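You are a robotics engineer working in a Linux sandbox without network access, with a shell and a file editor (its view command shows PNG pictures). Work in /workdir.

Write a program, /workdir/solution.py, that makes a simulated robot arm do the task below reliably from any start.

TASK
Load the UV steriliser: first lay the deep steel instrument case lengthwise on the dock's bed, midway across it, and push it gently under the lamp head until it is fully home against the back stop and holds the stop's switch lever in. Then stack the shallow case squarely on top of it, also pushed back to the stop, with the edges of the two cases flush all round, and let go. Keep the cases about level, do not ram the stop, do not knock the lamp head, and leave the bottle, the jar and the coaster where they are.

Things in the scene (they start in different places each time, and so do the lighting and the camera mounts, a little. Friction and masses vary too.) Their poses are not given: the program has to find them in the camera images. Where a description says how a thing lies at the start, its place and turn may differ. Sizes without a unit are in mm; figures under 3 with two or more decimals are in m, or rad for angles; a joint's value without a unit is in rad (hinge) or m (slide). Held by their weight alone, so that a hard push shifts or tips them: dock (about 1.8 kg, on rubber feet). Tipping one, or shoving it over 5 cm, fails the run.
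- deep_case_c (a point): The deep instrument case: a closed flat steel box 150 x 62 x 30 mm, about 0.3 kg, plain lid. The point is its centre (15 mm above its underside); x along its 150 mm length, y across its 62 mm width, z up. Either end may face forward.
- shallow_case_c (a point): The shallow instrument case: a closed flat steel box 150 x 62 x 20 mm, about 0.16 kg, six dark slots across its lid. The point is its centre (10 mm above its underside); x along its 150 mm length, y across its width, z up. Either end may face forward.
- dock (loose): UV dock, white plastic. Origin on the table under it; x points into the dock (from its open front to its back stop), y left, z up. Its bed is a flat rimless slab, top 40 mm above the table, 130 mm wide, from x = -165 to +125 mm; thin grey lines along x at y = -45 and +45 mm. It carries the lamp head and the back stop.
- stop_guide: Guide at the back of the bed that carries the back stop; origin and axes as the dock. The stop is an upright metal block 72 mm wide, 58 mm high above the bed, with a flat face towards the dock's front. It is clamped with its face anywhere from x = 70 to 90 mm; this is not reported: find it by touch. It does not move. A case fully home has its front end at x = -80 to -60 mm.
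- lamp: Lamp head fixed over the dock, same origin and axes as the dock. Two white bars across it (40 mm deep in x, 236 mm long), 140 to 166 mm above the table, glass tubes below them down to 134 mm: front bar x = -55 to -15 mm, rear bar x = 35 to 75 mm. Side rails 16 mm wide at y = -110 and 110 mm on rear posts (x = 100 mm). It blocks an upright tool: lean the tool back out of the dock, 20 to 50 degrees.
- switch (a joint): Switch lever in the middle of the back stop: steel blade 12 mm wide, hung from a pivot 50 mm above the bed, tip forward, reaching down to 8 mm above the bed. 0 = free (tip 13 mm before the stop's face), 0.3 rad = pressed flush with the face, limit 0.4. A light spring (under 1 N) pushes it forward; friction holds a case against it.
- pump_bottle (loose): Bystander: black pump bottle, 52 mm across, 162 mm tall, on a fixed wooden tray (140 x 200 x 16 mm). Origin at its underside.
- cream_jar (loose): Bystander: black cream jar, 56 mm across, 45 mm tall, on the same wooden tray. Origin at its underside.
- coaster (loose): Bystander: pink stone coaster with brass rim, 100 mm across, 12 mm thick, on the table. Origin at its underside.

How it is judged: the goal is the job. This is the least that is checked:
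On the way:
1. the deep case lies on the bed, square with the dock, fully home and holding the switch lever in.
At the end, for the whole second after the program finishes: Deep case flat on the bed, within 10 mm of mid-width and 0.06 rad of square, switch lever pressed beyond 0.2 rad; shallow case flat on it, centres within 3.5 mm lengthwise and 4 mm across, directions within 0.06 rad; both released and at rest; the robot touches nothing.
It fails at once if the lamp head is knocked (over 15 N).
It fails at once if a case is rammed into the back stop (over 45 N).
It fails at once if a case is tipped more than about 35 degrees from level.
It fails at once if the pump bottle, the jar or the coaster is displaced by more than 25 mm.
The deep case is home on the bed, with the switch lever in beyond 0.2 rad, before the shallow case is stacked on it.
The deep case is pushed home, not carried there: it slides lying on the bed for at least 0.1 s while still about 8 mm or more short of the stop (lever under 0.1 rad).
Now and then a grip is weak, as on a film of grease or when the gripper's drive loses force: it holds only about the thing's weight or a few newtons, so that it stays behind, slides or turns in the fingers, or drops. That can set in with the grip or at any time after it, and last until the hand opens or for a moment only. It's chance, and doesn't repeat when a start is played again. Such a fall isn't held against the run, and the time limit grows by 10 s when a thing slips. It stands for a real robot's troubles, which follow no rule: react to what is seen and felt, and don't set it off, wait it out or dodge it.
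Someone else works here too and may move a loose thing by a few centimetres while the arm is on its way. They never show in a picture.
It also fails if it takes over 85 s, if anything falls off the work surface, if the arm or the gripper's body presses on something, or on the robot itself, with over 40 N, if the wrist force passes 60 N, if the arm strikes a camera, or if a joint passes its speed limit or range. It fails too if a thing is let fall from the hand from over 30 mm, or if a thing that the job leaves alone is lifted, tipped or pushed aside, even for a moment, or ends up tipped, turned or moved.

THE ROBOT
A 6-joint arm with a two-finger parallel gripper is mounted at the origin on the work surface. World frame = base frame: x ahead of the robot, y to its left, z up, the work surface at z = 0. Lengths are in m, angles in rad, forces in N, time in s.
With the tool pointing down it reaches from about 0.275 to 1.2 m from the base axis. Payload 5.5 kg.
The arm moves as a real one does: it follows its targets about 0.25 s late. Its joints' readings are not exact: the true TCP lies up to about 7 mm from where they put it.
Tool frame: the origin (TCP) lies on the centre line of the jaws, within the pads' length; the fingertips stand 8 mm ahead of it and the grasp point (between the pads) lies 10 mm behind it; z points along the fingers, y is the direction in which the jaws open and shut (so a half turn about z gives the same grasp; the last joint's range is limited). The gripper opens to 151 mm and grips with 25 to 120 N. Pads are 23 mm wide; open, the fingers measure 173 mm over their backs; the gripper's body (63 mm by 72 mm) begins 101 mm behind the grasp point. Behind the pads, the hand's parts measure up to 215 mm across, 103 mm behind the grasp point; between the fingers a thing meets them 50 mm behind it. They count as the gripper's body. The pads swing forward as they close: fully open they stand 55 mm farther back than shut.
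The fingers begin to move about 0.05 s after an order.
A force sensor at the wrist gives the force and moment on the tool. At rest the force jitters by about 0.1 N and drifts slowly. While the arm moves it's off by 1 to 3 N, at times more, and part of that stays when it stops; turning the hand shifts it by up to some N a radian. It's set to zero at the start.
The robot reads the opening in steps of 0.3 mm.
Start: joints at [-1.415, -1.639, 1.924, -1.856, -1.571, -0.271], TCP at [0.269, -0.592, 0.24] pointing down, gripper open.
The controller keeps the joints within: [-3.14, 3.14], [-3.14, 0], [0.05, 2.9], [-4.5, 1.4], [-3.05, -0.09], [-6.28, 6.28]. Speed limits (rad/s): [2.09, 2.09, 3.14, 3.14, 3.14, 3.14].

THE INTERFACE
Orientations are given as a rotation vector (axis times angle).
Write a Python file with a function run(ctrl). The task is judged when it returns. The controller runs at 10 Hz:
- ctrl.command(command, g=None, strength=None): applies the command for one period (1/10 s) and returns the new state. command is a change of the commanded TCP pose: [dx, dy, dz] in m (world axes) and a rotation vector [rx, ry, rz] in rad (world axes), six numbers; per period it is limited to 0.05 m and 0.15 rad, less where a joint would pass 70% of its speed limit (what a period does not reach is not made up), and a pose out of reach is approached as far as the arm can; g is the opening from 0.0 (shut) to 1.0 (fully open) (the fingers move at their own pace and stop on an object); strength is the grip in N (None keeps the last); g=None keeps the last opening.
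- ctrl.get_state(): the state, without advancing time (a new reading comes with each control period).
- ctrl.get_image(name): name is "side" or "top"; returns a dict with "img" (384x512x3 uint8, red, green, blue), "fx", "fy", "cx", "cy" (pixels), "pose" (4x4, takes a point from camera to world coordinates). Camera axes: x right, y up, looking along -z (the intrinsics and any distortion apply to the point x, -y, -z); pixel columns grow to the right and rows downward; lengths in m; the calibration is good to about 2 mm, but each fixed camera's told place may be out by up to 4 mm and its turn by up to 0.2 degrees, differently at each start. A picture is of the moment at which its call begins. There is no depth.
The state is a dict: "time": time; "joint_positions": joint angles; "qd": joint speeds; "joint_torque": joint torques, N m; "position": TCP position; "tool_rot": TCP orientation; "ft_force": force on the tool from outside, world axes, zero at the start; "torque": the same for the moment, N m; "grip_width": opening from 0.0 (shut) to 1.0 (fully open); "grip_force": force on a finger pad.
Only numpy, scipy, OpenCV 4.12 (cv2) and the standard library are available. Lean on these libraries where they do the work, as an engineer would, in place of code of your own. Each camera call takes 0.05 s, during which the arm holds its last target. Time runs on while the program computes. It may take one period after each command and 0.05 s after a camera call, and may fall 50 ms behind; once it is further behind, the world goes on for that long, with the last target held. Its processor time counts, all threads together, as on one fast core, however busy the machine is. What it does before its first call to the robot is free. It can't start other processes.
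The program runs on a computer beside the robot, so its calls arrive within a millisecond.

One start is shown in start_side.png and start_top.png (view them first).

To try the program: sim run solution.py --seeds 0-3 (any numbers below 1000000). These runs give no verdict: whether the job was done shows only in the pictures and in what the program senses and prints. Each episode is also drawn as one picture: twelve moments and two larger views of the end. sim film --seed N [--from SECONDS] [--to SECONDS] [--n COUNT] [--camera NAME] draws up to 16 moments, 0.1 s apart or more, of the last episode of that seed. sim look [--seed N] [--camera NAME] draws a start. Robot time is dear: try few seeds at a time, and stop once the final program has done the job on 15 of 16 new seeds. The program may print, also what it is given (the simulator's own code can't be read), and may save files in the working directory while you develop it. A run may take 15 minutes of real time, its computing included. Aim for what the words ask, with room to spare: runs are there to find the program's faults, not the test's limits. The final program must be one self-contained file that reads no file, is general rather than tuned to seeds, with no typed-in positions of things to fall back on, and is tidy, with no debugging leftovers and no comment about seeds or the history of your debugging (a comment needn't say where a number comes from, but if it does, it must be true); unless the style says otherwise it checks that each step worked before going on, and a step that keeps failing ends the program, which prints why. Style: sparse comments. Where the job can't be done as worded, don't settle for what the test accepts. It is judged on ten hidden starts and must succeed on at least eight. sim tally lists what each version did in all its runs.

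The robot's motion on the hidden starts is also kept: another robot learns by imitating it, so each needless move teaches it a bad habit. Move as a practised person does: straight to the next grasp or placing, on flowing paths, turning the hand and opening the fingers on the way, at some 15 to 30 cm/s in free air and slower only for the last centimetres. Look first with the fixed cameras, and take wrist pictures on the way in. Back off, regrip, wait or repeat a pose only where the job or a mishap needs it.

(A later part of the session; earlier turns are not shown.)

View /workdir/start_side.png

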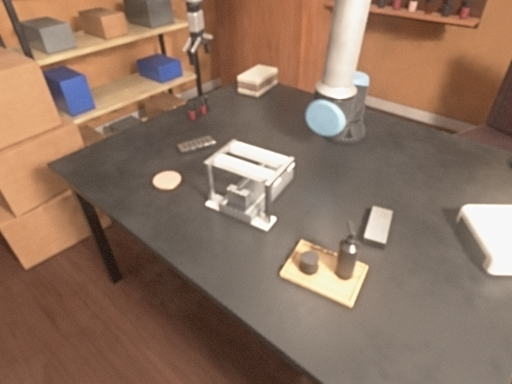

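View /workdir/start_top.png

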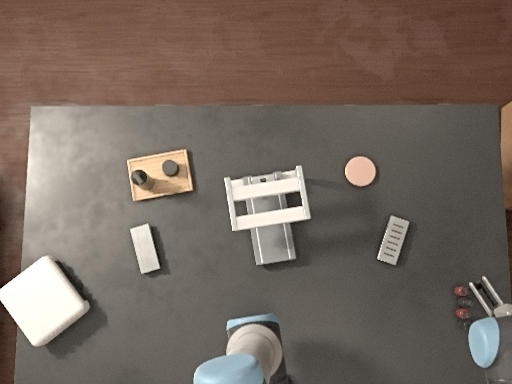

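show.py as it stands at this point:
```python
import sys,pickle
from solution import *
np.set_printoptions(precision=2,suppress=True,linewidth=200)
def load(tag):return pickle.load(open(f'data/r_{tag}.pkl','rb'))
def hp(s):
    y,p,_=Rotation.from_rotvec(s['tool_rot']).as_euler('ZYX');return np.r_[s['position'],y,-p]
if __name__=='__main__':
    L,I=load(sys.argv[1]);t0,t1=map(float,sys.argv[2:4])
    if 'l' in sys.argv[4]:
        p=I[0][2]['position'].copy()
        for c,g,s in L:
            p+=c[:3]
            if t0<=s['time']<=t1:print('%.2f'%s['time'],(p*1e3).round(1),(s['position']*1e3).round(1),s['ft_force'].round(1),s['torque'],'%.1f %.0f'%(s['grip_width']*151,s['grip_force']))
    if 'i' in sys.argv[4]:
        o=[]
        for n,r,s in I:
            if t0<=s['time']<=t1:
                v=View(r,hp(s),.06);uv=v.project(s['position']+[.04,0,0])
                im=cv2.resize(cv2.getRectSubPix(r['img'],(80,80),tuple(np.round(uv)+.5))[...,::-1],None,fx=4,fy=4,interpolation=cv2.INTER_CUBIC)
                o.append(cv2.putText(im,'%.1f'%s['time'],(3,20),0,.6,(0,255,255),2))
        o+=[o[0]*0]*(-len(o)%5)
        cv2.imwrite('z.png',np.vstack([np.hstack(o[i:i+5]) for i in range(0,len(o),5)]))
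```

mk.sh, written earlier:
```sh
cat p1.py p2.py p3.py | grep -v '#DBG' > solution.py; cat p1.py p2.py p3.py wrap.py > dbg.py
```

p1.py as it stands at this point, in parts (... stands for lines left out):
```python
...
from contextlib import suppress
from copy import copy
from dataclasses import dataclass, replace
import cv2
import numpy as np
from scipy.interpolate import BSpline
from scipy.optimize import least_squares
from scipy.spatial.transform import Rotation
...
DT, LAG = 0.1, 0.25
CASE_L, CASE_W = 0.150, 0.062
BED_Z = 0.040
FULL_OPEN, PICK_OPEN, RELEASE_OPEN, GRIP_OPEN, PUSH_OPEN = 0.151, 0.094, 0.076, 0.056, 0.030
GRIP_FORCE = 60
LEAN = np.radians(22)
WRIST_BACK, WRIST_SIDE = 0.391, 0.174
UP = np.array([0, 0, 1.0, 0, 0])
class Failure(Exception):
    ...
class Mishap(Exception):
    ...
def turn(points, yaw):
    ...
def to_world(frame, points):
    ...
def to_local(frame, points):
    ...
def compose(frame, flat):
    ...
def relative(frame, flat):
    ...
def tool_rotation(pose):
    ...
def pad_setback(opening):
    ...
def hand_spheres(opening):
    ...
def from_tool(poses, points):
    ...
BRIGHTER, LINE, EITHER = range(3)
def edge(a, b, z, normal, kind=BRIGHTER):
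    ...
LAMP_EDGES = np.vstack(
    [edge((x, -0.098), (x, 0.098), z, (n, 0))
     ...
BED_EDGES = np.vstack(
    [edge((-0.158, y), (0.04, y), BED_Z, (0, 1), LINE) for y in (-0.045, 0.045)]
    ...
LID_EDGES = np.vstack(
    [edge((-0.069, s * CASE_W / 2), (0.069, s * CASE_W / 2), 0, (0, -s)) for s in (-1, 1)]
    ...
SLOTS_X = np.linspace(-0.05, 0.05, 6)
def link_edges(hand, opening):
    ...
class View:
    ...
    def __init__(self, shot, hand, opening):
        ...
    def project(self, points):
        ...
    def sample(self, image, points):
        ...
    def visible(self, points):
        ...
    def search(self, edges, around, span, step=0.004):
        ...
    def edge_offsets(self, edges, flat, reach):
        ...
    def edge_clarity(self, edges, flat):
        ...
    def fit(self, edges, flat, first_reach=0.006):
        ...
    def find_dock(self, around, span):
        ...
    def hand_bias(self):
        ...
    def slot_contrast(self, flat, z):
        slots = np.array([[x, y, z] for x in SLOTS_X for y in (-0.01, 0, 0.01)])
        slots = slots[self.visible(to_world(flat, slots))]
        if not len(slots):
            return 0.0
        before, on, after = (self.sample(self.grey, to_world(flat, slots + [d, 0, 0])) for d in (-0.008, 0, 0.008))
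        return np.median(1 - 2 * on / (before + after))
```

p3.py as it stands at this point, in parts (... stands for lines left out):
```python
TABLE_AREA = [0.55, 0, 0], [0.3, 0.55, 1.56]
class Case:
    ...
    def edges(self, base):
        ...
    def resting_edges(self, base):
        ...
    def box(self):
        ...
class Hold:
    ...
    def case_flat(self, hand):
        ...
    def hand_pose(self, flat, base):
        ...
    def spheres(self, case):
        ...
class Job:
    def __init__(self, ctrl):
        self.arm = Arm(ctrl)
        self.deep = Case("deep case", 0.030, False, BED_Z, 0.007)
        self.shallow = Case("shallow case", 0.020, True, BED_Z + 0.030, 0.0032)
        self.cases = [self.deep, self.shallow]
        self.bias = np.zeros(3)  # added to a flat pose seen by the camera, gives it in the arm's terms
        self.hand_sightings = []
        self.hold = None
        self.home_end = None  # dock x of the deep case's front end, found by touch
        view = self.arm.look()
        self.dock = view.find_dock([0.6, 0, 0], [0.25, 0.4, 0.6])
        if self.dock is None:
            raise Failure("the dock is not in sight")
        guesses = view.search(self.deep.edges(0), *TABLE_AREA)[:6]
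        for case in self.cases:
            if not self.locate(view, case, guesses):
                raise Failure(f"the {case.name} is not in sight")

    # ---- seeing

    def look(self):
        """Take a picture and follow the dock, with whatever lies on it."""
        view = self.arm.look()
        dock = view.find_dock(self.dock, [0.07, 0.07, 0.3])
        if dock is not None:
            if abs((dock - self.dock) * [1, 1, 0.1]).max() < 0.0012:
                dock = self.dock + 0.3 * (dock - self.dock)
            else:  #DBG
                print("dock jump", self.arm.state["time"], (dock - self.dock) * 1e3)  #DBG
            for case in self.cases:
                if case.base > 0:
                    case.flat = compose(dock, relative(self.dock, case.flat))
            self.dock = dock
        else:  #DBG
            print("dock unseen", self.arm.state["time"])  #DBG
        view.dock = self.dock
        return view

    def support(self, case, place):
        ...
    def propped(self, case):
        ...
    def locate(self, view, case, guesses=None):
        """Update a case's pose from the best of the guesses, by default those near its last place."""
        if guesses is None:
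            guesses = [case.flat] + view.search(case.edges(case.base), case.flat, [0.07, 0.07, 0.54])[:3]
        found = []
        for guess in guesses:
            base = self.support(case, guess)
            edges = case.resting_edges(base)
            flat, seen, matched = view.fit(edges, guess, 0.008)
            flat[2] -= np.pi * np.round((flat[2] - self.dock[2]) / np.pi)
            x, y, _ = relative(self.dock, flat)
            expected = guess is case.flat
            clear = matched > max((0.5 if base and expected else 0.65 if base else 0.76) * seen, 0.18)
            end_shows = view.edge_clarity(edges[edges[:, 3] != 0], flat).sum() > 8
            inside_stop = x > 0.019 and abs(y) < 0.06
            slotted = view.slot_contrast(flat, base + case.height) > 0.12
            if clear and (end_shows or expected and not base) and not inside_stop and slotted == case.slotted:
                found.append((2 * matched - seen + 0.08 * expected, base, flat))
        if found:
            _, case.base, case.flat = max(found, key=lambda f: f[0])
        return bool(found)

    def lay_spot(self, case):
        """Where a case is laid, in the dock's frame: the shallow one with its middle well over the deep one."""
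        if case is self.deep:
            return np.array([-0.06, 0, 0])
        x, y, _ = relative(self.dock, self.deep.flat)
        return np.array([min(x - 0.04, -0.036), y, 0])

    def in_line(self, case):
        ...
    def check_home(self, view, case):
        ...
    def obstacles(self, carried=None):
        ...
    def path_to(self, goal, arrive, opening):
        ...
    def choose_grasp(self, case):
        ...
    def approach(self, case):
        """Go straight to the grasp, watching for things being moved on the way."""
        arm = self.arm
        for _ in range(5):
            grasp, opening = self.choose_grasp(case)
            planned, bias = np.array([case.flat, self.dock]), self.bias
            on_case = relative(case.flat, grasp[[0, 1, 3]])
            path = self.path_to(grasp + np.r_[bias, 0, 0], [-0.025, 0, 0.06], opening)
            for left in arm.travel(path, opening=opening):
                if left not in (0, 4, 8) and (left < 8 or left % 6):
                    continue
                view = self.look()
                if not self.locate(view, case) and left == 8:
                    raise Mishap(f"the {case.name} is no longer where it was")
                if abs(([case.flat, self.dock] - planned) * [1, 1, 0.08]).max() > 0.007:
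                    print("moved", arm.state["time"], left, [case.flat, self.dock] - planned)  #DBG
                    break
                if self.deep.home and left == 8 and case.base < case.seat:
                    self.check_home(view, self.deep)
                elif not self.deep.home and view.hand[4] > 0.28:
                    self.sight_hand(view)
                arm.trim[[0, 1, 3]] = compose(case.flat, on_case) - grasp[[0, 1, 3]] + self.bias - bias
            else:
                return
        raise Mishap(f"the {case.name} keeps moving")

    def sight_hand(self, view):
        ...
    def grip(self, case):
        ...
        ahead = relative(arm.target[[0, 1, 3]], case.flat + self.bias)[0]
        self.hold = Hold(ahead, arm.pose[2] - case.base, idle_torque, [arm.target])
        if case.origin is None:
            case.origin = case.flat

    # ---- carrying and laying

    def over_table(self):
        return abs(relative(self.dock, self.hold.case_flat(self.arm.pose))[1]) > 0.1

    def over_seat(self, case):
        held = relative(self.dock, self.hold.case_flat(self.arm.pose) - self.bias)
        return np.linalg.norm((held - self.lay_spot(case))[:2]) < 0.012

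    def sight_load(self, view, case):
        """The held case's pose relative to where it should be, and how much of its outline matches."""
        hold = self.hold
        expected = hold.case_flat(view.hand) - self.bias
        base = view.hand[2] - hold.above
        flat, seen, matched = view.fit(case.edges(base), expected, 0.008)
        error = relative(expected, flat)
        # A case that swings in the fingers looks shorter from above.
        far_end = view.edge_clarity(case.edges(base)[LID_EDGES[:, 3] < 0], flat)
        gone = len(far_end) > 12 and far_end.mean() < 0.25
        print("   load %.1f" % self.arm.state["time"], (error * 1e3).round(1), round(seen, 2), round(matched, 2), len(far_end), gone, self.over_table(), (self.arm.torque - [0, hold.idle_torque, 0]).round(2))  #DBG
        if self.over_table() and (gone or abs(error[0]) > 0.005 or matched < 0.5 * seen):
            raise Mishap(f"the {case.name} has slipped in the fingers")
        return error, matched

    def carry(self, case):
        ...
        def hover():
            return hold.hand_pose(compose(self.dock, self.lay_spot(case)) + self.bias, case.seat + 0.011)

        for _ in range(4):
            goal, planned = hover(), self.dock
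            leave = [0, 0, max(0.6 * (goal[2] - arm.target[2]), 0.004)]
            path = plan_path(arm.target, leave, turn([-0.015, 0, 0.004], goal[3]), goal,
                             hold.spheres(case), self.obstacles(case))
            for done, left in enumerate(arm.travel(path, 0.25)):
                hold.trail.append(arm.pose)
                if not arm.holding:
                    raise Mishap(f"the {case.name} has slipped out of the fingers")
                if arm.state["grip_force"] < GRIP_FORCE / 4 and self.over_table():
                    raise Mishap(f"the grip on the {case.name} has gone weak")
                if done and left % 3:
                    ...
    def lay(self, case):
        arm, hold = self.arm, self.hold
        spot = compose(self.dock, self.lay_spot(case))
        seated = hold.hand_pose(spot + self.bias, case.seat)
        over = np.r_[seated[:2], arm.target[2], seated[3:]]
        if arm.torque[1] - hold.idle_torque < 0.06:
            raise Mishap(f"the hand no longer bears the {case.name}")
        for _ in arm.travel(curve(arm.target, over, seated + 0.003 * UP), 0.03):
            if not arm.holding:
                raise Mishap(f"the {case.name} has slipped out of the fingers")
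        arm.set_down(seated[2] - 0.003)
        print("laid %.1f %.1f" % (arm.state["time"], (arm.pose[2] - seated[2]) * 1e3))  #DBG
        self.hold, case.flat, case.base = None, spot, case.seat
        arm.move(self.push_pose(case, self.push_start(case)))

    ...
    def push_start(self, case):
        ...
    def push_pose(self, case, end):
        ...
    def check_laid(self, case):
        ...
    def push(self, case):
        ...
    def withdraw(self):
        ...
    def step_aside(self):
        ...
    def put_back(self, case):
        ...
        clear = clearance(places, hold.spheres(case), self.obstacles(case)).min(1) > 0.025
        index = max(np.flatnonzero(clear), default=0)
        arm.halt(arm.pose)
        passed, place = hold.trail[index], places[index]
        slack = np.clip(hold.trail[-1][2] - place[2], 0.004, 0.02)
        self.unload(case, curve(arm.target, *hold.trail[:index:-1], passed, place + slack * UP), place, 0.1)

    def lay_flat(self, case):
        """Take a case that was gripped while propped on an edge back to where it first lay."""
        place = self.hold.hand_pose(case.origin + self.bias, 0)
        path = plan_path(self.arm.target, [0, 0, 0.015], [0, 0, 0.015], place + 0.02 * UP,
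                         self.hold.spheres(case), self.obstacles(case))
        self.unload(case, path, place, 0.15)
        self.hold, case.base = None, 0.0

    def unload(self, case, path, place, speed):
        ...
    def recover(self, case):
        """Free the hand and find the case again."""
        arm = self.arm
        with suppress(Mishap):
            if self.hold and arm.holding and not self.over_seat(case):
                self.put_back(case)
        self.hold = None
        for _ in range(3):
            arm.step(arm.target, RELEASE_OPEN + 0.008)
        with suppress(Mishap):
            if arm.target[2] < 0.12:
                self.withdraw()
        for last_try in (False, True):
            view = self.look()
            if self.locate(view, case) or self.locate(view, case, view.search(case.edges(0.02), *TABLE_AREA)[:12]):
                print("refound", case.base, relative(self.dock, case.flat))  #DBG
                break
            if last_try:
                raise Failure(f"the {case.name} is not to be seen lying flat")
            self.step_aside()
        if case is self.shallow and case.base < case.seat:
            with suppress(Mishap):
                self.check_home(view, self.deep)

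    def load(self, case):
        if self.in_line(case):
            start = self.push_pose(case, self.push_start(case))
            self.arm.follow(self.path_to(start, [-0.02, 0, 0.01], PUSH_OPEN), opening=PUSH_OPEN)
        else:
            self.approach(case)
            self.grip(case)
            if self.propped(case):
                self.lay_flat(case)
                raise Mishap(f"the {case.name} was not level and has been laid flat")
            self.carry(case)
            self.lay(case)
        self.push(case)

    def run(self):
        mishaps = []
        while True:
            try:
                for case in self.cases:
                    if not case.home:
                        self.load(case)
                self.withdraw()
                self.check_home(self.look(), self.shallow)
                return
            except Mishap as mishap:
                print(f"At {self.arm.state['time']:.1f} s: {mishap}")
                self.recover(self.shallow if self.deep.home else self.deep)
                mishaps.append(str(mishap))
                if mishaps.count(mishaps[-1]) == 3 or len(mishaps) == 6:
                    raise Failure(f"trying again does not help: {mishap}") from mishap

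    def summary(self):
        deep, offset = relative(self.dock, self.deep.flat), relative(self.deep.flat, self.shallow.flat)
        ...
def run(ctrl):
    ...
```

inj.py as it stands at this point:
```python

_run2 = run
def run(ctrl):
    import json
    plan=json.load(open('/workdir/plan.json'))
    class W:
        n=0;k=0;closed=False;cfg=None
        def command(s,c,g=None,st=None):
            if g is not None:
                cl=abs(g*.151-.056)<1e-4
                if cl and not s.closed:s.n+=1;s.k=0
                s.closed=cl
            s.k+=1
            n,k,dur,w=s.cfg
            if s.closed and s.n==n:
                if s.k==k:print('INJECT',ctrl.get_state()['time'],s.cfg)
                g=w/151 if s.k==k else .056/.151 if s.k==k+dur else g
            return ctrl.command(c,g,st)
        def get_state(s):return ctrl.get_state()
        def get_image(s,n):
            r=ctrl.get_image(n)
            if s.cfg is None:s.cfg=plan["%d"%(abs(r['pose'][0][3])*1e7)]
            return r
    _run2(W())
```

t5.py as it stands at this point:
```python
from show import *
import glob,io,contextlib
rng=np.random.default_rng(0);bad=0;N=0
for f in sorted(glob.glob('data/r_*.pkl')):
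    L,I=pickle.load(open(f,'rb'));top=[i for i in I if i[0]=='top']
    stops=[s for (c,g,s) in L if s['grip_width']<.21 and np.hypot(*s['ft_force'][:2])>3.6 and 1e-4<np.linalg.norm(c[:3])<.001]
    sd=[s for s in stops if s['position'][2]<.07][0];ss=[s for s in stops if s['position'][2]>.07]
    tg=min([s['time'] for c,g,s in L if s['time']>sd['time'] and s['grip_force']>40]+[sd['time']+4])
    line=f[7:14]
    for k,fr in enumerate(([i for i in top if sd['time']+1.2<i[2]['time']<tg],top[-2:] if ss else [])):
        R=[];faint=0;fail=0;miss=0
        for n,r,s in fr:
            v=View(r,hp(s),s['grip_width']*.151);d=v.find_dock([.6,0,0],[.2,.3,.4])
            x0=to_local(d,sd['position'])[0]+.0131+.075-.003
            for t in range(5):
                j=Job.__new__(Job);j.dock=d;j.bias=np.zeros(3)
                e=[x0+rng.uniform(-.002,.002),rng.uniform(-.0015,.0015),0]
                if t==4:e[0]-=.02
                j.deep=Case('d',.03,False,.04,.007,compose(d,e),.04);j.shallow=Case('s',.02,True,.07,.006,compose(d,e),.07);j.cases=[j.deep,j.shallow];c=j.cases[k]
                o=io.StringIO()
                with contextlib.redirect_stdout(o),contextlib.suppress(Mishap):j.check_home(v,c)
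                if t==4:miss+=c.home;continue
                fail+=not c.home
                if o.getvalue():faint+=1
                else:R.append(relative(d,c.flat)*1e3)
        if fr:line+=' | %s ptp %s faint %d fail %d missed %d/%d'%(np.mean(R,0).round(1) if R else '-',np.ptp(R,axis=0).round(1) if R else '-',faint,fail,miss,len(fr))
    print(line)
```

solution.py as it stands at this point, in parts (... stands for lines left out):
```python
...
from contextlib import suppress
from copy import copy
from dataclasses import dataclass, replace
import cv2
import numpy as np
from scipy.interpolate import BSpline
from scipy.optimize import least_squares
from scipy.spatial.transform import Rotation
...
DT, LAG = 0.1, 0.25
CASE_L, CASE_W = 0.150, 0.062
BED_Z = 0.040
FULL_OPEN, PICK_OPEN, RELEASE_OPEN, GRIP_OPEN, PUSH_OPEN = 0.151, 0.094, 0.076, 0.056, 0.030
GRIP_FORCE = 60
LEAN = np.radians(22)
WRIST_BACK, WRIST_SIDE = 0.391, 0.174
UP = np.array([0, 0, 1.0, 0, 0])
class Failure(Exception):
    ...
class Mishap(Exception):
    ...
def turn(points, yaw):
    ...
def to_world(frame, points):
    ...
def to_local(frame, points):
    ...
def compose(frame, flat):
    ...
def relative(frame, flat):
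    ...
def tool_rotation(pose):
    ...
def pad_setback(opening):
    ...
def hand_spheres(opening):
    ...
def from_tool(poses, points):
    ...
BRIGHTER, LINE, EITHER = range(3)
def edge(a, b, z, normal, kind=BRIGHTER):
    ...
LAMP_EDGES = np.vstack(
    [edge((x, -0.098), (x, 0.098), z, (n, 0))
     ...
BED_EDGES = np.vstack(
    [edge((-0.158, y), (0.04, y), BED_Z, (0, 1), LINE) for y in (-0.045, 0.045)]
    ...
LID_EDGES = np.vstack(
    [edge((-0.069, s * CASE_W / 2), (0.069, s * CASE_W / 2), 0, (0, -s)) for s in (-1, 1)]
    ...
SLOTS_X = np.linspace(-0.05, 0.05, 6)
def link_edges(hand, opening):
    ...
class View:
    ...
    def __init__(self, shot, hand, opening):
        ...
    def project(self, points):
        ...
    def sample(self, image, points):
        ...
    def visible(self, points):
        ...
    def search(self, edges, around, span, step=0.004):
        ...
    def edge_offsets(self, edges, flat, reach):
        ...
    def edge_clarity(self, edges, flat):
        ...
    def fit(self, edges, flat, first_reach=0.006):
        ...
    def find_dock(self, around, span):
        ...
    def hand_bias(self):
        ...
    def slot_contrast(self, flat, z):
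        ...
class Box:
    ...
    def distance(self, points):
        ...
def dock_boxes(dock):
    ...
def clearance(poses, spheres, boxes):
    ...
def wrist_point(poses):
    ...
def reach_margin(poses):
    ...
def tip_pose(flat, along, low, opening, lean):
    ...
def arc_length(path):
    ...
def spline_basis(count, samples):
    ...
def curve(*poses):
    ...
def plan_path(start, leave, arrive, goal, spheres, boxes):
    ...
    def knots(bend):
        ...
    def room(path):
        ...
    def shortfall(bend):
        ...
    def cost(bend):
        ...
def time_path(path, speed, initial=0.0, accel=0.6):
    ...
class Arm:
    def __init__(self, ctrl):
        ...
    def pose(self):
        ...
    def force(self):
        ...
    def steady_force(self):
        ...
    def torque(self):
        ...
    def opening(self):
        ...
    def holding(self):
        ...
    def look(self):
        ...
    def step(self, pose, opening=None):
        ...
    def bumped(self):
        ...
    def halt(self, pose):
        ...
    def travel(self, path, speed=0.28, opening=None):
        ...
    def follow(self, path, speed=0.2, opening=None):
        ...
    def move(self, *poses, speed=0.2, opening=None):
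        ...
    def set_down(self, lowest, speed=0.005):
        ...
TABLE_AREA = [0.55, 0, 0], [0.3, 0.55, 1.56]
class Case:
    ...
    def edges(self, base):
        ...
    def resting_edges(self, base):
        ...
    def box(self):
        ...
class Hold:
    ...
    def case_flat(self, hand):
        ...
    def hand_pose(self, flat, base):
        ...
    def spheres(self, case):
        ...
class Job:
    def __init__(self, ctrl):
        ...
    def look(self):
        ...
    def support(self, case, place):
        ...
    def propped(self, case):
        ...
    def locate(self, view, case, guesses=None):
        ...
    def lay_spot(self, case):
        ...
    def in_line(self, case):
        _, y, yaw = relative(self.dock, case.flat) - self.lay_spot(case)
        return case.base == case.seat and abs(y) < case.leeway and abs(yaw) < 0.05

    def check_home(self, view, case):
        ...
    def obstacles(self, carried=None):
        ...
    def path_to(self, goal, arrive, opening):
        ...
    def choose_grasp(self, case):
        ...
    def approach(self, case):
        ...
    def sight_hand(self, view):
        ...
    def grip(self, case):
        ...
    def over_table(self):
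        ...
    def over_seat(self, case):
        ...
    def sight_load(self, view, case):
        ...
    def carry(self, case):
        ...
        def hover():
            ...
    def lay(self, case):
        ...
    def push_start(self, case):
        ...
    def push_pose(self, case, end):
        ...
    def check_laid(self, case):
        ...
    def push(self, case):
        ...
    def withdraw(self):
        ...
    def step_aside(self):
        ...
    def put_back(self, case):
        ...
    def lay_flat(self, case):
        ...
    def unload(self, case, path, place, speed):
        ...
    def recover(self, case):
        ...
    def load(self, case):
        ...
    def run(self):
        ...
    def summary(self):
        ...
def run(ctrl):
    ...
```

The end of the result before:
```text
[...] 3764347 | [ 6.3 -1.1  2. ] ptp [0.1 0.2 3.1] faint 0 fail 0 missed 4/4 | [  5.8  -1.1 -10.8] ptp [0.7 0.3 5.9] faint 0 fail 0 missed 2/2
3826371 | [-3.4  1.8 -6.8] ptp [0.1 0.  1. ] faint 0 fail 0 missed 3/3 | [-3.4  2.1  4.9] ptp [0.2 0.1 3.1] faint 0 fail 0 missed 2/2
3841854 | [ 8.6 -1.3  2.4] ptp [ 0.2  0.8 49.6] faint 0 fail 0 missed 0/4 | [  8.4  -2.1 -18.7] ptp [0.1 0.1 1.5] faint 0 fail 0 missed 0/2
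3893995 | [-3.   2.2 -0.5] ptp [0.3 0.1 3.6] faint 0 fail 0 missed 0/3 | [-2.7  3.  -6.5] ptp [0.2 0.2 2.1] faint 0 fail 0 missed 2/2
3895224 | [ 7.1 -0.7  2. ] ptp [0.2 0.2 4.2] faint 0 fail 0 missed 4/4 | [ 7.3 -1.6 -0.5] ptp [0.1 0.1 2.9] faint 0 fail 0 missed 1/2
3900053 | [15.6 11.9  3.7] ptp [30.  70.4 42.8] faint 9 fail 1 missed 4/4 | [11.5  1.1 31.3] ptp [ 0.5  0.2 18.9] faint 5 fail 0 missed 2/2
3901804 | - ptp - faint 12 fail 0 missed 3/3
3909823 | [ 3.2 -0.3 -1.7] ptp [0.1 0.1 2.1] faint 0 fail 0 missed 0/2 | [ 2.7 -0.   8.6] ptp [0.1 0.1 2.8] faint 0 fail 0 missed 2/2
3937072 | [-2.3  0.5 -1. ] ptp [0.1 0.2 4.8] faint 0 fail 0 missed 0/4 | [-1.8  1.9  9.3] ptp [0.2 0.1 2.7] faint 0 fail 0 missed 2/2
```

```bash
cd /workdir; cat > t6.py <<'E'
from show import *
o=[]
for tag,t0,t1,x in((3901804,16.5,19.7,.0076),(3900053,15.4,17.2,.0115),(3841854,16.2,18.3,.0086)):
    L,I=load(tag);row=[]
    for n,r,s in [i for i in I if t0<i[2]['time']<t1][:3]:
        v=View(r,hp(s),s['grip_width']*.151);d=v.find_dock([.6,0,0],[.2,.3,.4]);c=Case('d',.03,False,.04,.007);e=c.resting_edges(.04)
        f,a,b=v.fit(e,compose(d,[x,0,0]),.008);print(tag,s['time'],relative(d,f)*1e3,round(a,2),round(b,2),v.edge_clarity(e[e[:,3]!=0],f).round(1))
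        X,Y=np.meshgrid(np.arange(.06,-.13,-.0005),np.arange(.11,-.11,-.0005),indexing='ij');P=to_world(d,np.stack([X,Y,X*0+.07],-1))
        im=v.sample(v.rgb,P).clip(0,255).astype(np.uint8)[...,::-1].copy();im[...,0][~v.visible(P)]=255;row.append(im)
    o.append(np.hstack(row))
cv2.imwrite('z.png',np.vstack(o))
E
python3 t6.py
```

View /workdir/z.png

```text
3901804 16.8583 [10.58  0.89  4.8 ] 0.38 0.38 [1.  1.  1.  1.  1.  0.9 1.  1.  1.  1.  1.  1.  1.  1.  1.  1.  1.  1. ]
3901804 17.3083 [10.94  0.92  6.32] 0.38 0.38 [0.9 0.9 1.  0.9 0.8 1.  1.  1.  1.  1.  1.  1.  1.  1.  1.  1.  1.  1. ]
3901804 18.5583 [10.75  0.89  9.68] 0.38 0.38 [1.  0.8 1.  1.  1.  1.  0.8 1.  1.  1.  1.  1.  1.  1.  1.  1.  1.  1. ]
3900053 15.4667 [11.09  2.01 -2.65] 0.37 0.3 [1. 1. 1. 1. 1. 1. 1. 1. 1. 1. 1. 1. 1. 1. 1. 0. 0. 0.]
3900053 15.9167 [11.23  1.99 -1.45] 0.36 0.3 [1.  1.  1.  1.  1.  1.  1.  1.  1.  1.  1.  1.  1.  1.  1.  0.  0.2 0. ]
3900053 16.3667 [11.26  1.98  4.63] 0.37 0.31 [1.  1.  1.  1.  1.  1.  1.  1.  1.  1.  1.  1.  1.  1.  1.  0.1 0.7 0.1]
3841854 16.6833 [ 8.58 -1.27 -2.34] 0.38 0.37 [1. 1. 1. 1. 1. 1. 1. 1. 1. 1. 1. 1. 1. 1. 1. 1. 1. 1.]
3841854 17.1333 [ 8.56 -1.34 -0.06] 0.38 0.36 [1. 1. 1. 1. 1. 1. 1. 1. 1. 1. 1. 1. 1. 1. 1. 1. 1. 1.]
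3841854 17.5833 [ 8.61 -1.34 -0.62] 0.38 0.37 [1. 1. 1. 1. 1. 1. 1. 1. 1. 1. 1. 1. 1. 1. 1. 1. 1. 1.]
```

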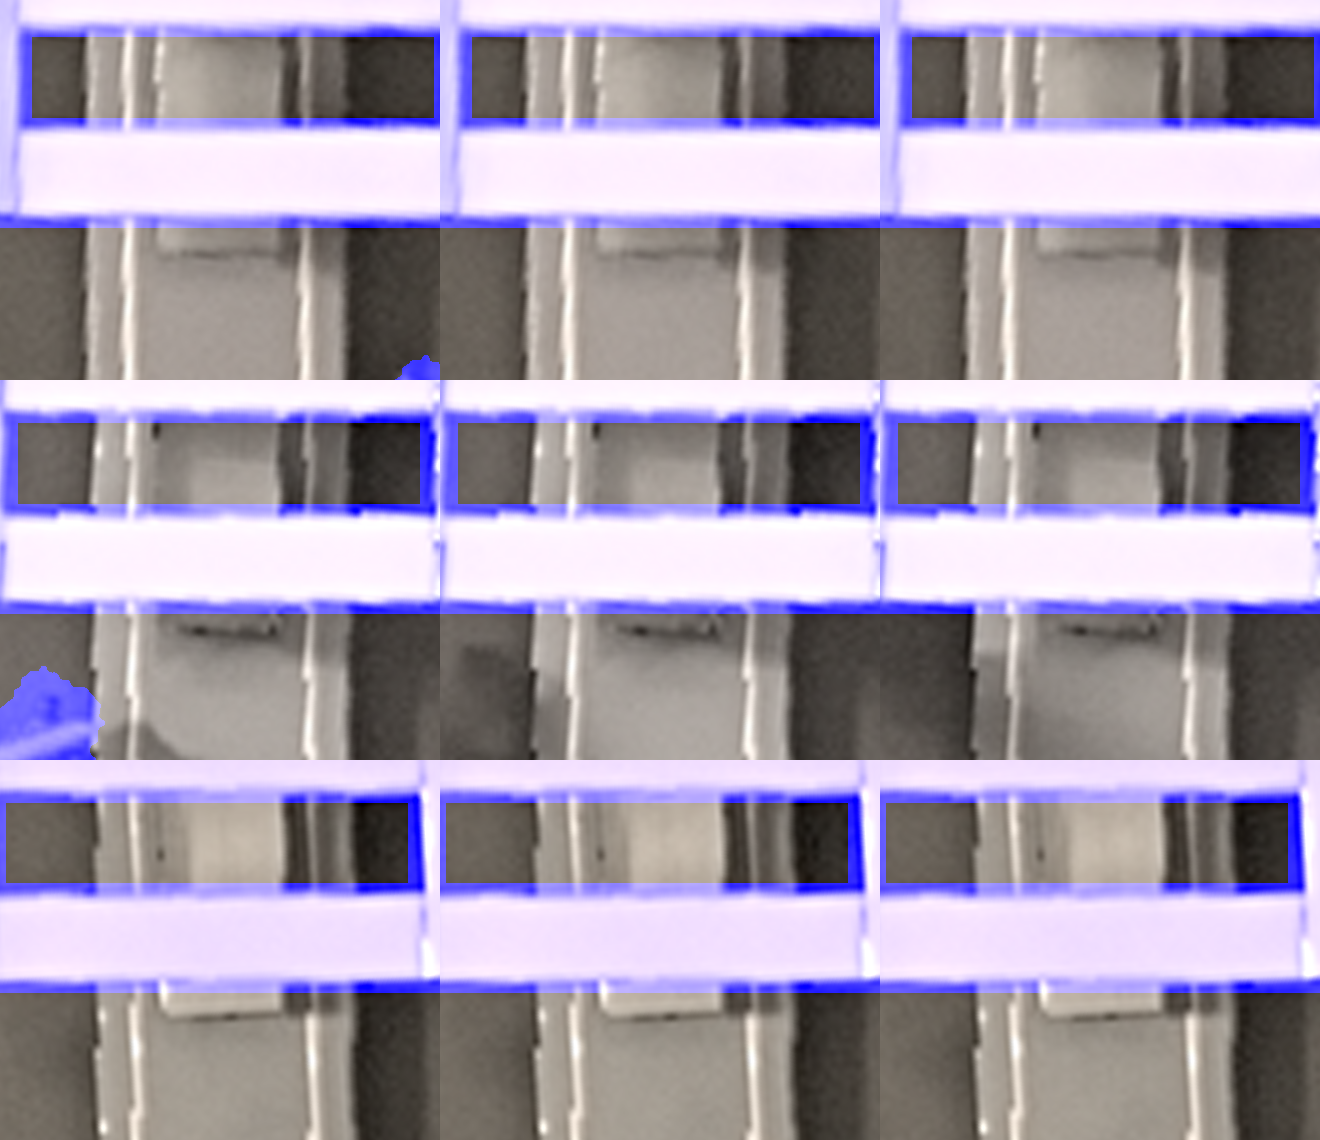

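```bash
cd /workdir; python3 - <<'E'
def rep(a,b):
    global s
    assert s.count(a)==1,a
    s=s.replace(a,b)
s=open('p1.py').read()
rep("np.median(1 - 2 * on / (before + after))","np.median(1 - on / np.minimum(before, after))")
open('p1.py','w').write(s)
s=open('p3.py').read()
rep("view.fit(edges, guess, 0.008)","view.fit(edges, guess)")
rep('''[0.07, 0.07, 0.54])[:3]
''','''[0.07, 0.07, 0.54])[:3]
            if case.base:
                guesses += [compose(case.flat, [x, 0, 0]) for x in np.arange(-0.045, 0.03, 0.01)]
''')
open('p3.py','w').write(s)
E
sh mk.sh; python3 t5.py
cat > t7.py <<'E'
from solution import *
import t1,pickle
lay=pickle.load(open('lay.pkl','rb'));st=pickle.load(open('data/g_3747310.pkl','rb'))['state'];w=0
for s,(d,a,b) in zip(t1.shots,lay):
    class C:
        get_state=lambda _:st
        get_image=lambda _,n:s
    j=Job(C())
    if a[5]>b[5]:a,b=b,a
    w=max(w,abs(j.deep.flat-a[:3])[:2].max(),abs(j.shallow.flat-b[:3])[:2].max());j.choose_grasp(j.deep)
    j.deep.flat,j.deep.base=compose(d,[.015,0,0]),.04;j.choose_grasp(j.shallow)
print('worst',w)
E
python3 t7.py
```

```text
3596986 | [-1.   0.   2.1] ptp [0.1 0.2 7. ] faint 0 fail 0 missed 0/3 | [-1.5  0.4  0.1] ptp [ 0.2  0.3 11.6] faint 0 fail 0 missed 0/2
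3603445 | [6.7 1.1 1.3] ptp [0.2 0.2 2.7] faint 0 fail 0 missed 0/3 | [ 6.1  1.7 -0.9] ptp [0.2 0.1 1.7] faint 0 fail 0 missed 0/2
3667124 | [-2.4 -1.4 -4.5] ptp [0.1 0.1 2.6] faint 0 fail 0 missed 0/3 | [-2.8 -3.6  4.4] ptp [0.2 0.1 4.9] faint 0 fail 0 missed 0/2
3677599 | [ 7.6 -0.9 -5.1] ptp [ 0.2  0.3 10.9] faint 0 fail 0 missed 0/3 | [ 6.5 -0.8  0.9] ptp [0.2 0.1 1.8] faint 0 fail 0 missed 0/2
3693747 | [7.1 1.  2.3] ptp [0.2 0.1 2.9] faint 0 fail 0 missed 0/3 | [6.5 0.2 4.8] ptp [0.2 0.2 5.1] faint 0 fail 0 missed 0/2
3693862 | [-5.2 -0.6 -4.1] ptp [0.3 0.2 4.4] faint 0 fail 0 missed 0/4 | [-5.4 -1.   0.7] ptp [0.1 0.1 2. ] faint 0 fail 0 missed 0/2
3747310 | [12.  -0.9 -4.4] ptp [0.1 0.1 2.3] faint 0 fail 0 missed 0/3 | [11.8  0.2  6.5] ptp [0.2 0.1 3.9] faint 0 fail 0 missed 0/2
3764347 | [ 6.3 -1.1  2.1] ptp [0.2 0.2 2.4] faint 0 fail 0 missed 0/4 | [  5.8  -1.1 -11.7] ptp [0.6 0.3 6.2] faint 0 fail 0 missed 2/2
3826371 | [-3.4  1.8 -6.7] ptp [0.1 0.1 0.8] faint 0 fail 0 missed 0/3 | [-3.4  2.1  5.2] ptp [0.1 0.1 3.1] faint 0 fail 0 missed 0/2
3841854 | [ 8.6 -1.4  2.7] ptp [ 0.2  1.  48.8] faint 0 fail 0 missed 0/4 | [  8.4  -2.1 -18.2] ptp [0.1 0.2 2.4] faint 0 fail 0 missed 0/2
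3893995 | [-3.   2.2 -0.5] ptp [0.3 0.  2.7] faint 0 fail 0 missed 0/3 | [-2.6  3.  -6.5] ptp [0.3 0.1 2.7] faint 0 fail 0 missed 0/2
3895224 | [ 7.1 -0.7  2.6] ptp [0.2 0.3 3.6] faint 0 fail 0 missed 0/4 | [ 7.3 -1.5 -0.5] ptp [0.1 0.1 4.5] faint 0 fail 0 missed 0/2
3900053 | [11.4  1.9  9.6] ptp [ 0.7  0.3 22.1] faint 0 fail 0 missed 0/4 | [11.4  1.2 27.5] ptp [0.3 0.2 8.9] faint 0 fail 0 missed 0/2
3901804 | [10.7  0.9  7.5] ptp [0.4 0.1 5.3] faint 0 fail 0 missed 0/3
3909823 | [ 3.2 -0.3 -1.8] ptp [0.1 0.1 2.1] faint 0 fail 0 missed 0/2 | [ 2.7 -0.   8.9] ptp [0.1 0.1 2. ] faint 0 fail 0 missed 0/2
3937072 | [-2.3  0.5 -1. ] ptp [0.1 0.2 4.8] faint 0 fail 0 missed 0/4 | [-1.8  1.9  9. ] ptp [0.2 0.1 1.6] faint 0 fail 0 missed 0/2
worst 0.0013828059343624632
```

```bash
cd /workdir; sed -i 's/abs(yaw) < 0.05$/abs(yaw) < 0.07/' p3.py; sh mk.sh; sim run solution.py --seeds 1003,2000-2007 | tee f2.txt | grep -v -e printed -e drawn | sed 's/peaks (forces[^)]*)//'
```

```text
seed 1003: ran (27.82 s, 0.92 s of it while the program computed)
  : {'wrist_N': 14.12, 'joint_speed': 0.38}; upsets: ['deep_case was moved 34 mm at 3.5 s']
    At 21.2 s: the hand no longer bears the shallow case
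    Stopped: there is no clear path for the hand
seed 2000: ran (28.59 s, 0.39 s of it while the program computed)
  : {'wrist_N': 15.32, 'joint_speed': 0.52}; upsets: ['deep_case was moved 18 mm at 3.3 s']
    Both cases are home. Deep: front end at -65 mm, +2.0 mm from mid-width, +0.002 rad. Shallow on it: -0.2 mm along, -0.4 mm across, +0.012 rad.
seed 2001: ran (28.29 s, 0.44 s of it while the program computed)
  : {'wrist_N': 11.18, 'joint_speed': 0.43}
    Both cases are home. Deep: front end at -71 mm, -1.0 mm from mid-width, -0.002 rad. Shallow on it: -0.1 mm along, +0.1 mm across, -0.005 rad.
seed 2002: ran (26.07 s, 0.38 s of it while the program computed)
  : {'wrist_N': 13.82, 'joint_speed': 0.34}
    Both cases are home. Deep: front end at -67 mm, +0.3 mm from mid-width, -0.003 rad. Shallow on it: -0.5 mm along, -0.1 mm across, -0.003 rad.
seed 2003: ran (30.07 s, 0.33 s of it while the program computed)
  : {'wrist_N': 12.38, 'joint_speed': 0.42}
    Both cases are home. Deep: front end at -62 mm, +2.4 mm from mid-width, +0.000 rad. Shallow on it: -0.9 mm along, -0.3 mm across, -0.008 rad.
seed 2004: ran (27.02 s, 0.38 s of it while the program computed)
  : {'wrist_N': 20.16, 'joint_speed': 0.44}; upsets: ['deep_case was moved 35 mm at 1.6 s']
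    Both cases are home. Deep: front end at -69 mm, +0.8 mm from mid-width, +0.009 rad. Shallow on it: +0.3 mm along, -0.3 mm across, -0.002 rad.
seed 2005: ran (23.89 s, 0.44 s of it while the program computed)
  : {'wrist_N': 15.92, 'joint_speed': 0.38}; upsets: ['deep_case was moved 27 mm at 2.4 s']
    Both cases are home. Deep: front end at -81 mm, +0.6 mm from mid-width, -0.006 rad. Shallow on it: -0.4 mm along, -0.0 mm across, -0.001 rad.
seed 2006: ran (26.03 s, 0.38 s of it while the program computed)
  : {'wrist_N': 15.65, 'joint_speed': 0.33}; upsets: ['deep_case was moved 24 mm at 2.0 s']
    Both cases are home. Deep: front end at -75 mm, +0.7 mm from mid-width, -0.002 rad. Shallow on it: -0.3 mm along, +0.4 mm across, -0.006 rad.
seed 2007: ran (25.97 s, 0.37 s of it while the program computed)
  : {'wrist_N': 15.43, 'joint_speed': 0.52}; upsets: ['deep_case was moved 34 mm at 1.7 s']
    Both cases are home. Deep: front end at -75 mm, +0.9 mm from mid-width, -0.003 rad. Shallow on it: +0.3 mm along, -0.8 mm across, -0.015 rad.
9 run
```

```bash
cd /workdir; grep 1003 f2.txt; a=$(sim film --seed 1003 --from 20.0 --to 27.5 --n 16 --camera top | awk '{print $NF}'); b=$(sim film --seed 1003 --from 20.0 --to 27.5 --n 16 --camera side | awk '{print $NF}'); python3 - $a $b $(grep '1003 drawn' f2.txt | awk '{print $NF}') <<'E'
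import cv2,sys,numpy as np
o=[]
for f,(x,y) in zip(sys.argv[1:3],((110,95),(105,65))):
    im=cv2.imread(f);print(im.shape)
    t=[cv2.resize(im[r*225+y:r*225+y+75,c*300+x:c*300+x+80],None,fx=3,fy=3,interpolation=cv2.INTER_CUBIC) for r in range(4) for c in range(4)]
    o+=[np.hstack(t[:8]),np.hstack(t[8:])]
e=cv2.imread(sys.argv[3])[675:]
o.append(np.hstack([cv2.resize(e[170:330,200:400],(960,768),interpolation=cv2.INTER_CUBIC),cv2.resize(e[130:290,800:1000],(960,768),interpolation=cv2.INTER_CUBIC)]))
cv2.imwrite('z.png',np.vstack(o))
E
```

View /workdir/z.png

```text
seed 1003: ran (27.82 s, 0.92 s of it while the program computed)
seed 1003 drawn, picture: /workdir/pics/film_64_1003.png
(900, 1200, 3)
(900, 1200, 3)
```

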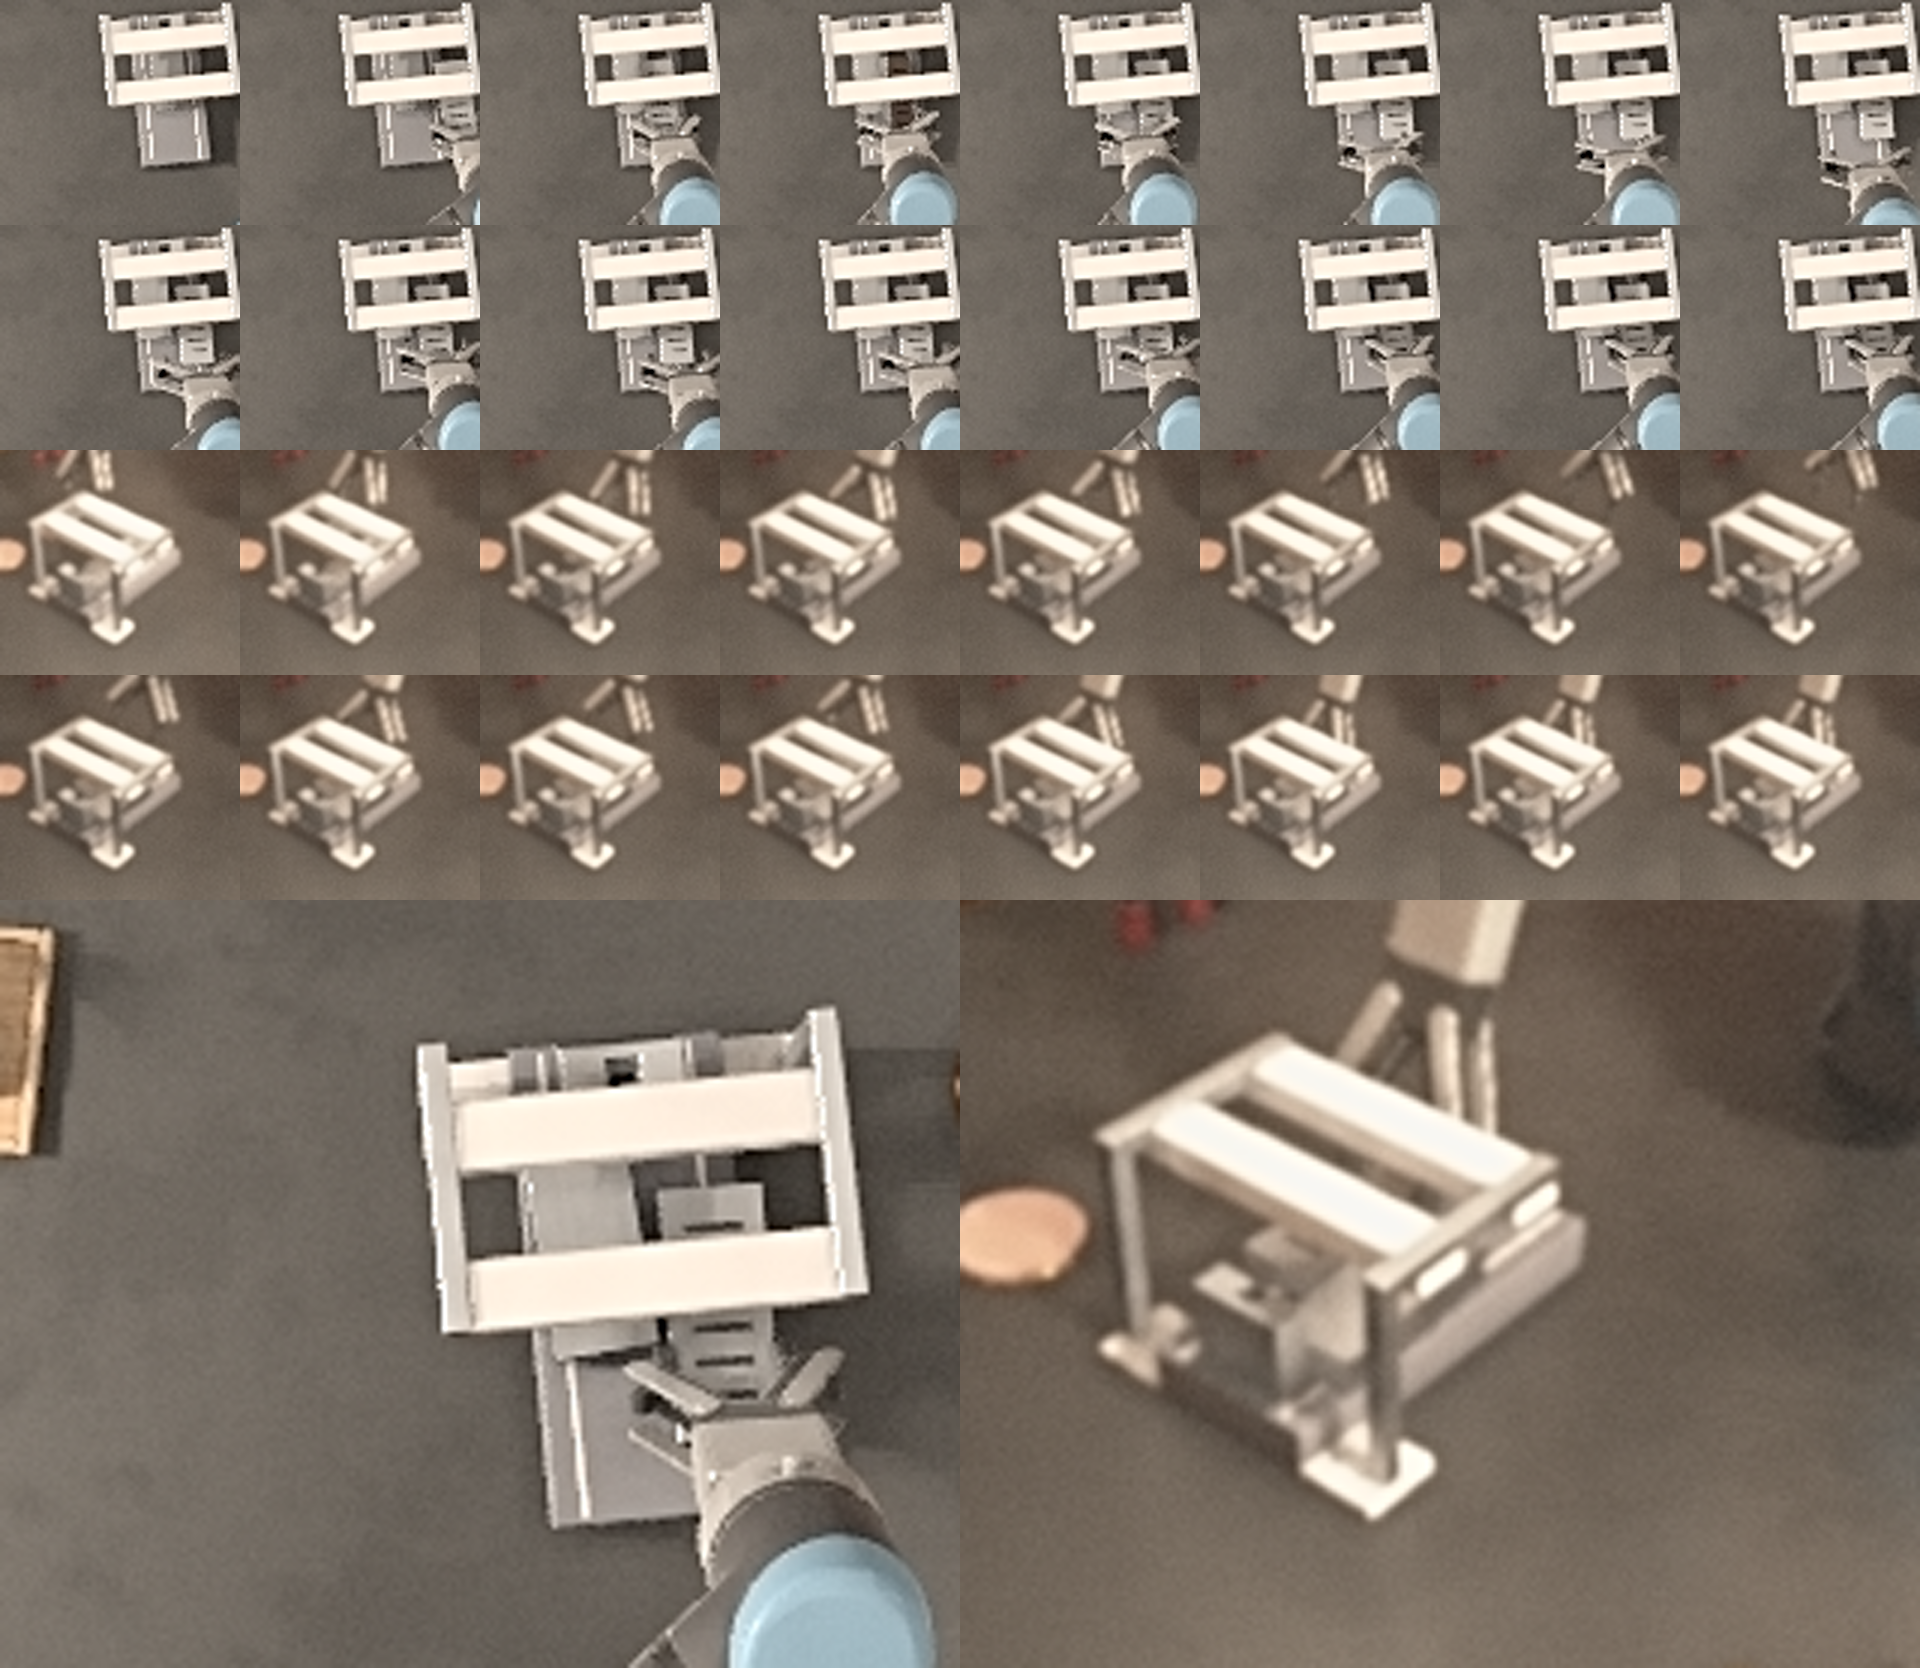

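```bash
cd /workdir; python3 - <<'E'
def rep(a,b):
    global s
    assert s.count(a)==1,a
    s=s.replace(a,b)
s=open('p3.py').read()
rep('''    def over_table(self):
        return abs(relative(self.dock, self.hold.case_flat(self.arm.pose))[1]) > 0.1

    def over_seat(self, case):
        held = relative(self.dock, self.hold.case_flat(self.arm.pose) - self.bias)
        return np.linalg.norm((held - self.lay_spot(case))[:2]) < 0.012
''','''    def still_to_go(self, case):
        """How far the held case is from its place, along and across the dock."""
        held = relative(self.dock, self.hold.case_flat(self.arm.pose) - self.bias)
        return abs(held - self.lay_spot(case))[:2]

    def feel_load(self, case):
        """Stop if the grip is failing, unless the case is already over what it will rest on."""
        arm, hold = self.arm, self.hold
        if not arm.holding:
            raise Mishap(f"the {case.name} has slipped out of the fingers")
        loads = np.array(arm.torques[-7:])[:, 1] - hold.idle_torque
        lighter = len(hold.trail) > 8 and np.median(loads) - loads[-1] > max(0.4 * np.median(loads), 0.1)
        weak = arm.state["grip_force"] < GRIP_FORCE / 4
        if (weak or lighter) and self.still_to_go(case)[1] > (0.1 if case is self.deep else 0.05):
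            raise Mishap(f"the grip on the {case.name} has gone weak")
''')
rep("gone, self.over_table(), (","gone, (")
rep("if self.over_table() and (gone","if self.still_to_go(case)[1] > 0.1 and (gone")
rep('''                if not arm.holding:
                    raise Mishap(f"the {case.name} has slipped out of the fingers")
                if arm.state["grip_force"] < GRIP_FORCE / 4 and self.over_table():
                    raise Mishap(f"the grip on the {case.name} has gone weak")
''','''                self.feel_load(case)
''')
rep("not self.over_seat(case)","self.still_to_go(case).max() > 0.012")
rep("return np.array([-0.06, 0, 0])","return np.array([-0.025 if case.base else -0.06, 0, 0])")
rep('''    def lay_flat(self, case):
        """Take a case that was gripped while propped on an edge back to where it first lay."""''','''    def set_aside(self, case):
        """Take a gripped case off the dock and lay it flat where it first lay."""''')
rep("[0, 0, 0.015], [0, 0, 0.015], place + 0.02 * UP,\n                         self.hold","turn([-0.015, 0, 0.015], self.dock[2]), [0, 0, 0.015],\n                         place + 0.02 * UP, self.hold")
rep('''        self.hold, case.base = None, 0.0
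''','''        self.hold, case.base = None, 0.0
        self.recover(case)
''')
rep('''    def load(self, case):
        if self.in_line(case):''','''    def next_case(self):
        """The shallow case also has its turn when it lies in the deep one's way."""
        in_the_way = self.shallow.base > 0 or self.propped(self.shallow)
        return self.shallow if self.deep.home or in_the_way else self.deep

    def load(self, case):
        in_turn = case is self.deep or self.deep.home
        if in_turn and self.in_line(case):''')
rep('''            if self.propped(case):
                self.lay_flat(case)
                raise Mishap(f"the {case.name} was not level and has been laid flat")
''','''            if self.propped(case) or not in_turn:
                self.set_aside(case)
                return
''')
rep('''                for case in self.cases:
                    if not case.home:
                        self.load(case)
                self.withdraw()
                self.check_home(self.look(), self.shallow)
                return
''','''                self.load(case)
                if self.shallow.home:
                    self.withdraw()
                    self.check_home(self.look(), self.shallow)
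                    return
''')
rep('''        while True:
            try:''','''        for _ in range(9):
            case = self.next_case()
            try:''')
rep("self.recover(self.shallow if self.deep.home else self.deep)","self.recover(case)")
rep(''' == 3 or len(mishaps) == 6:
                    raise Failure(f"trying again does not help: {mishap}") from mishap
''',''' == 3:
                    raise Failure(f"trying again does not help: {mishap}") from mishap
        raise Failure("the cases are still not home after many tries")
''')
rep("        if case is self.shallow and case.base < case.seat:","        if case is self.shallow and not self.in_line(case):")
rep("                self.check_home(view, self.deep)\n\n","                self.recheck_deep(view)\n\n")
rep('''        if case is self.shallow and not self.in_line(case):
            with suppress(Mishap):
                self.recheck_deep(view)
''','''        if case is self.shallow and case.base < case.seat:
            before = self.deep.flat
            self.locate(view, self.deep)
            self.deep.home &= self.in_line(self.deep) and abs(relative(before, self.deep.flat)[0]) < 0.005
''')
rep('''for x in np.arange(-0.045, 0.03, 0.01)]
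''','''for x in np.arange(-0.045, 0.03, 0.01)]
                guesses += [compose(case.flat, [0, y, 0]) for y in np.arange(-0.035, 0.04, 0.01)]
''')
rep("self.deep.home and left == 8 and case.base < case.seat","self.deep.home and left == 8 and not case.base")
open('p3.py','w').write(s)
s=open('inj.py').read()
rep("            n,k,dur,w=s.cfg\n","""            if isinstance(s.cfg[1],list) and s.closed and s.n==s.cfg[0] and abs(ctrl.get_state()['position'][1]-s.cfg[1][0])<s.cfg[1][1]:s.cfg[1]=s.k
            n,k,dur,w=s.cfg
            if isinstance(k,list):k=9999
""")
open('inj.py','w').write(s)
E
sh mk.sh; python3 t5.py | grep -v 'fail 0.*fail 0'; python3 - <<'E'
from show import *
import glob
for f in sorted(glob.glob('data/r_*.pkl')):
    L,I=pickle.load(open(f,'rb'));T=np.array([turn(s['torque'],-hp(s)[3])[1] for c,g,s in L]);n=0;o=[]
    for i,(c,g,s) in enumerate(L):
        n=n+1 if s['grip_force']>45 else 0
        if n==1:idle=T[i-3]
        if n>9 and np.linalg.norm(c[:2])>.006:
            m=np.median(T[i-6:i+1]);o.append((m-T[i])/max(.4*(m-idle),.1))
    print(f[7:14],round(max(o),2),end='; ')
    if f[7:14] in('3901804','3900053'):print(to_world(View(I[0][1],hp(I[0][2]),.15).find_dock([.6,0,0],[.2,.3,.4]),[-.09,0])*1e3)
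E
```

```text
3901804 | [10.7  0.9  7.5] ptp [0.4 0.1 5.3] faint 0 fail 0 missed 0/3
3596986 0.12; 3603445 0.26; 3667124 0.11; 3677599 0.41; 3693747 2.2; 3693862 0.04; 3747310 0.31; 3764347 0.52; 3826371 0.49; 3841854 0.21; 3893995 0.17; 3895224 0.21; 3900053 0.44; [436.22  26.15]
3901804 0.06; [498.52 -84.21]
3909823 0.37; 3937072 0.16;
```

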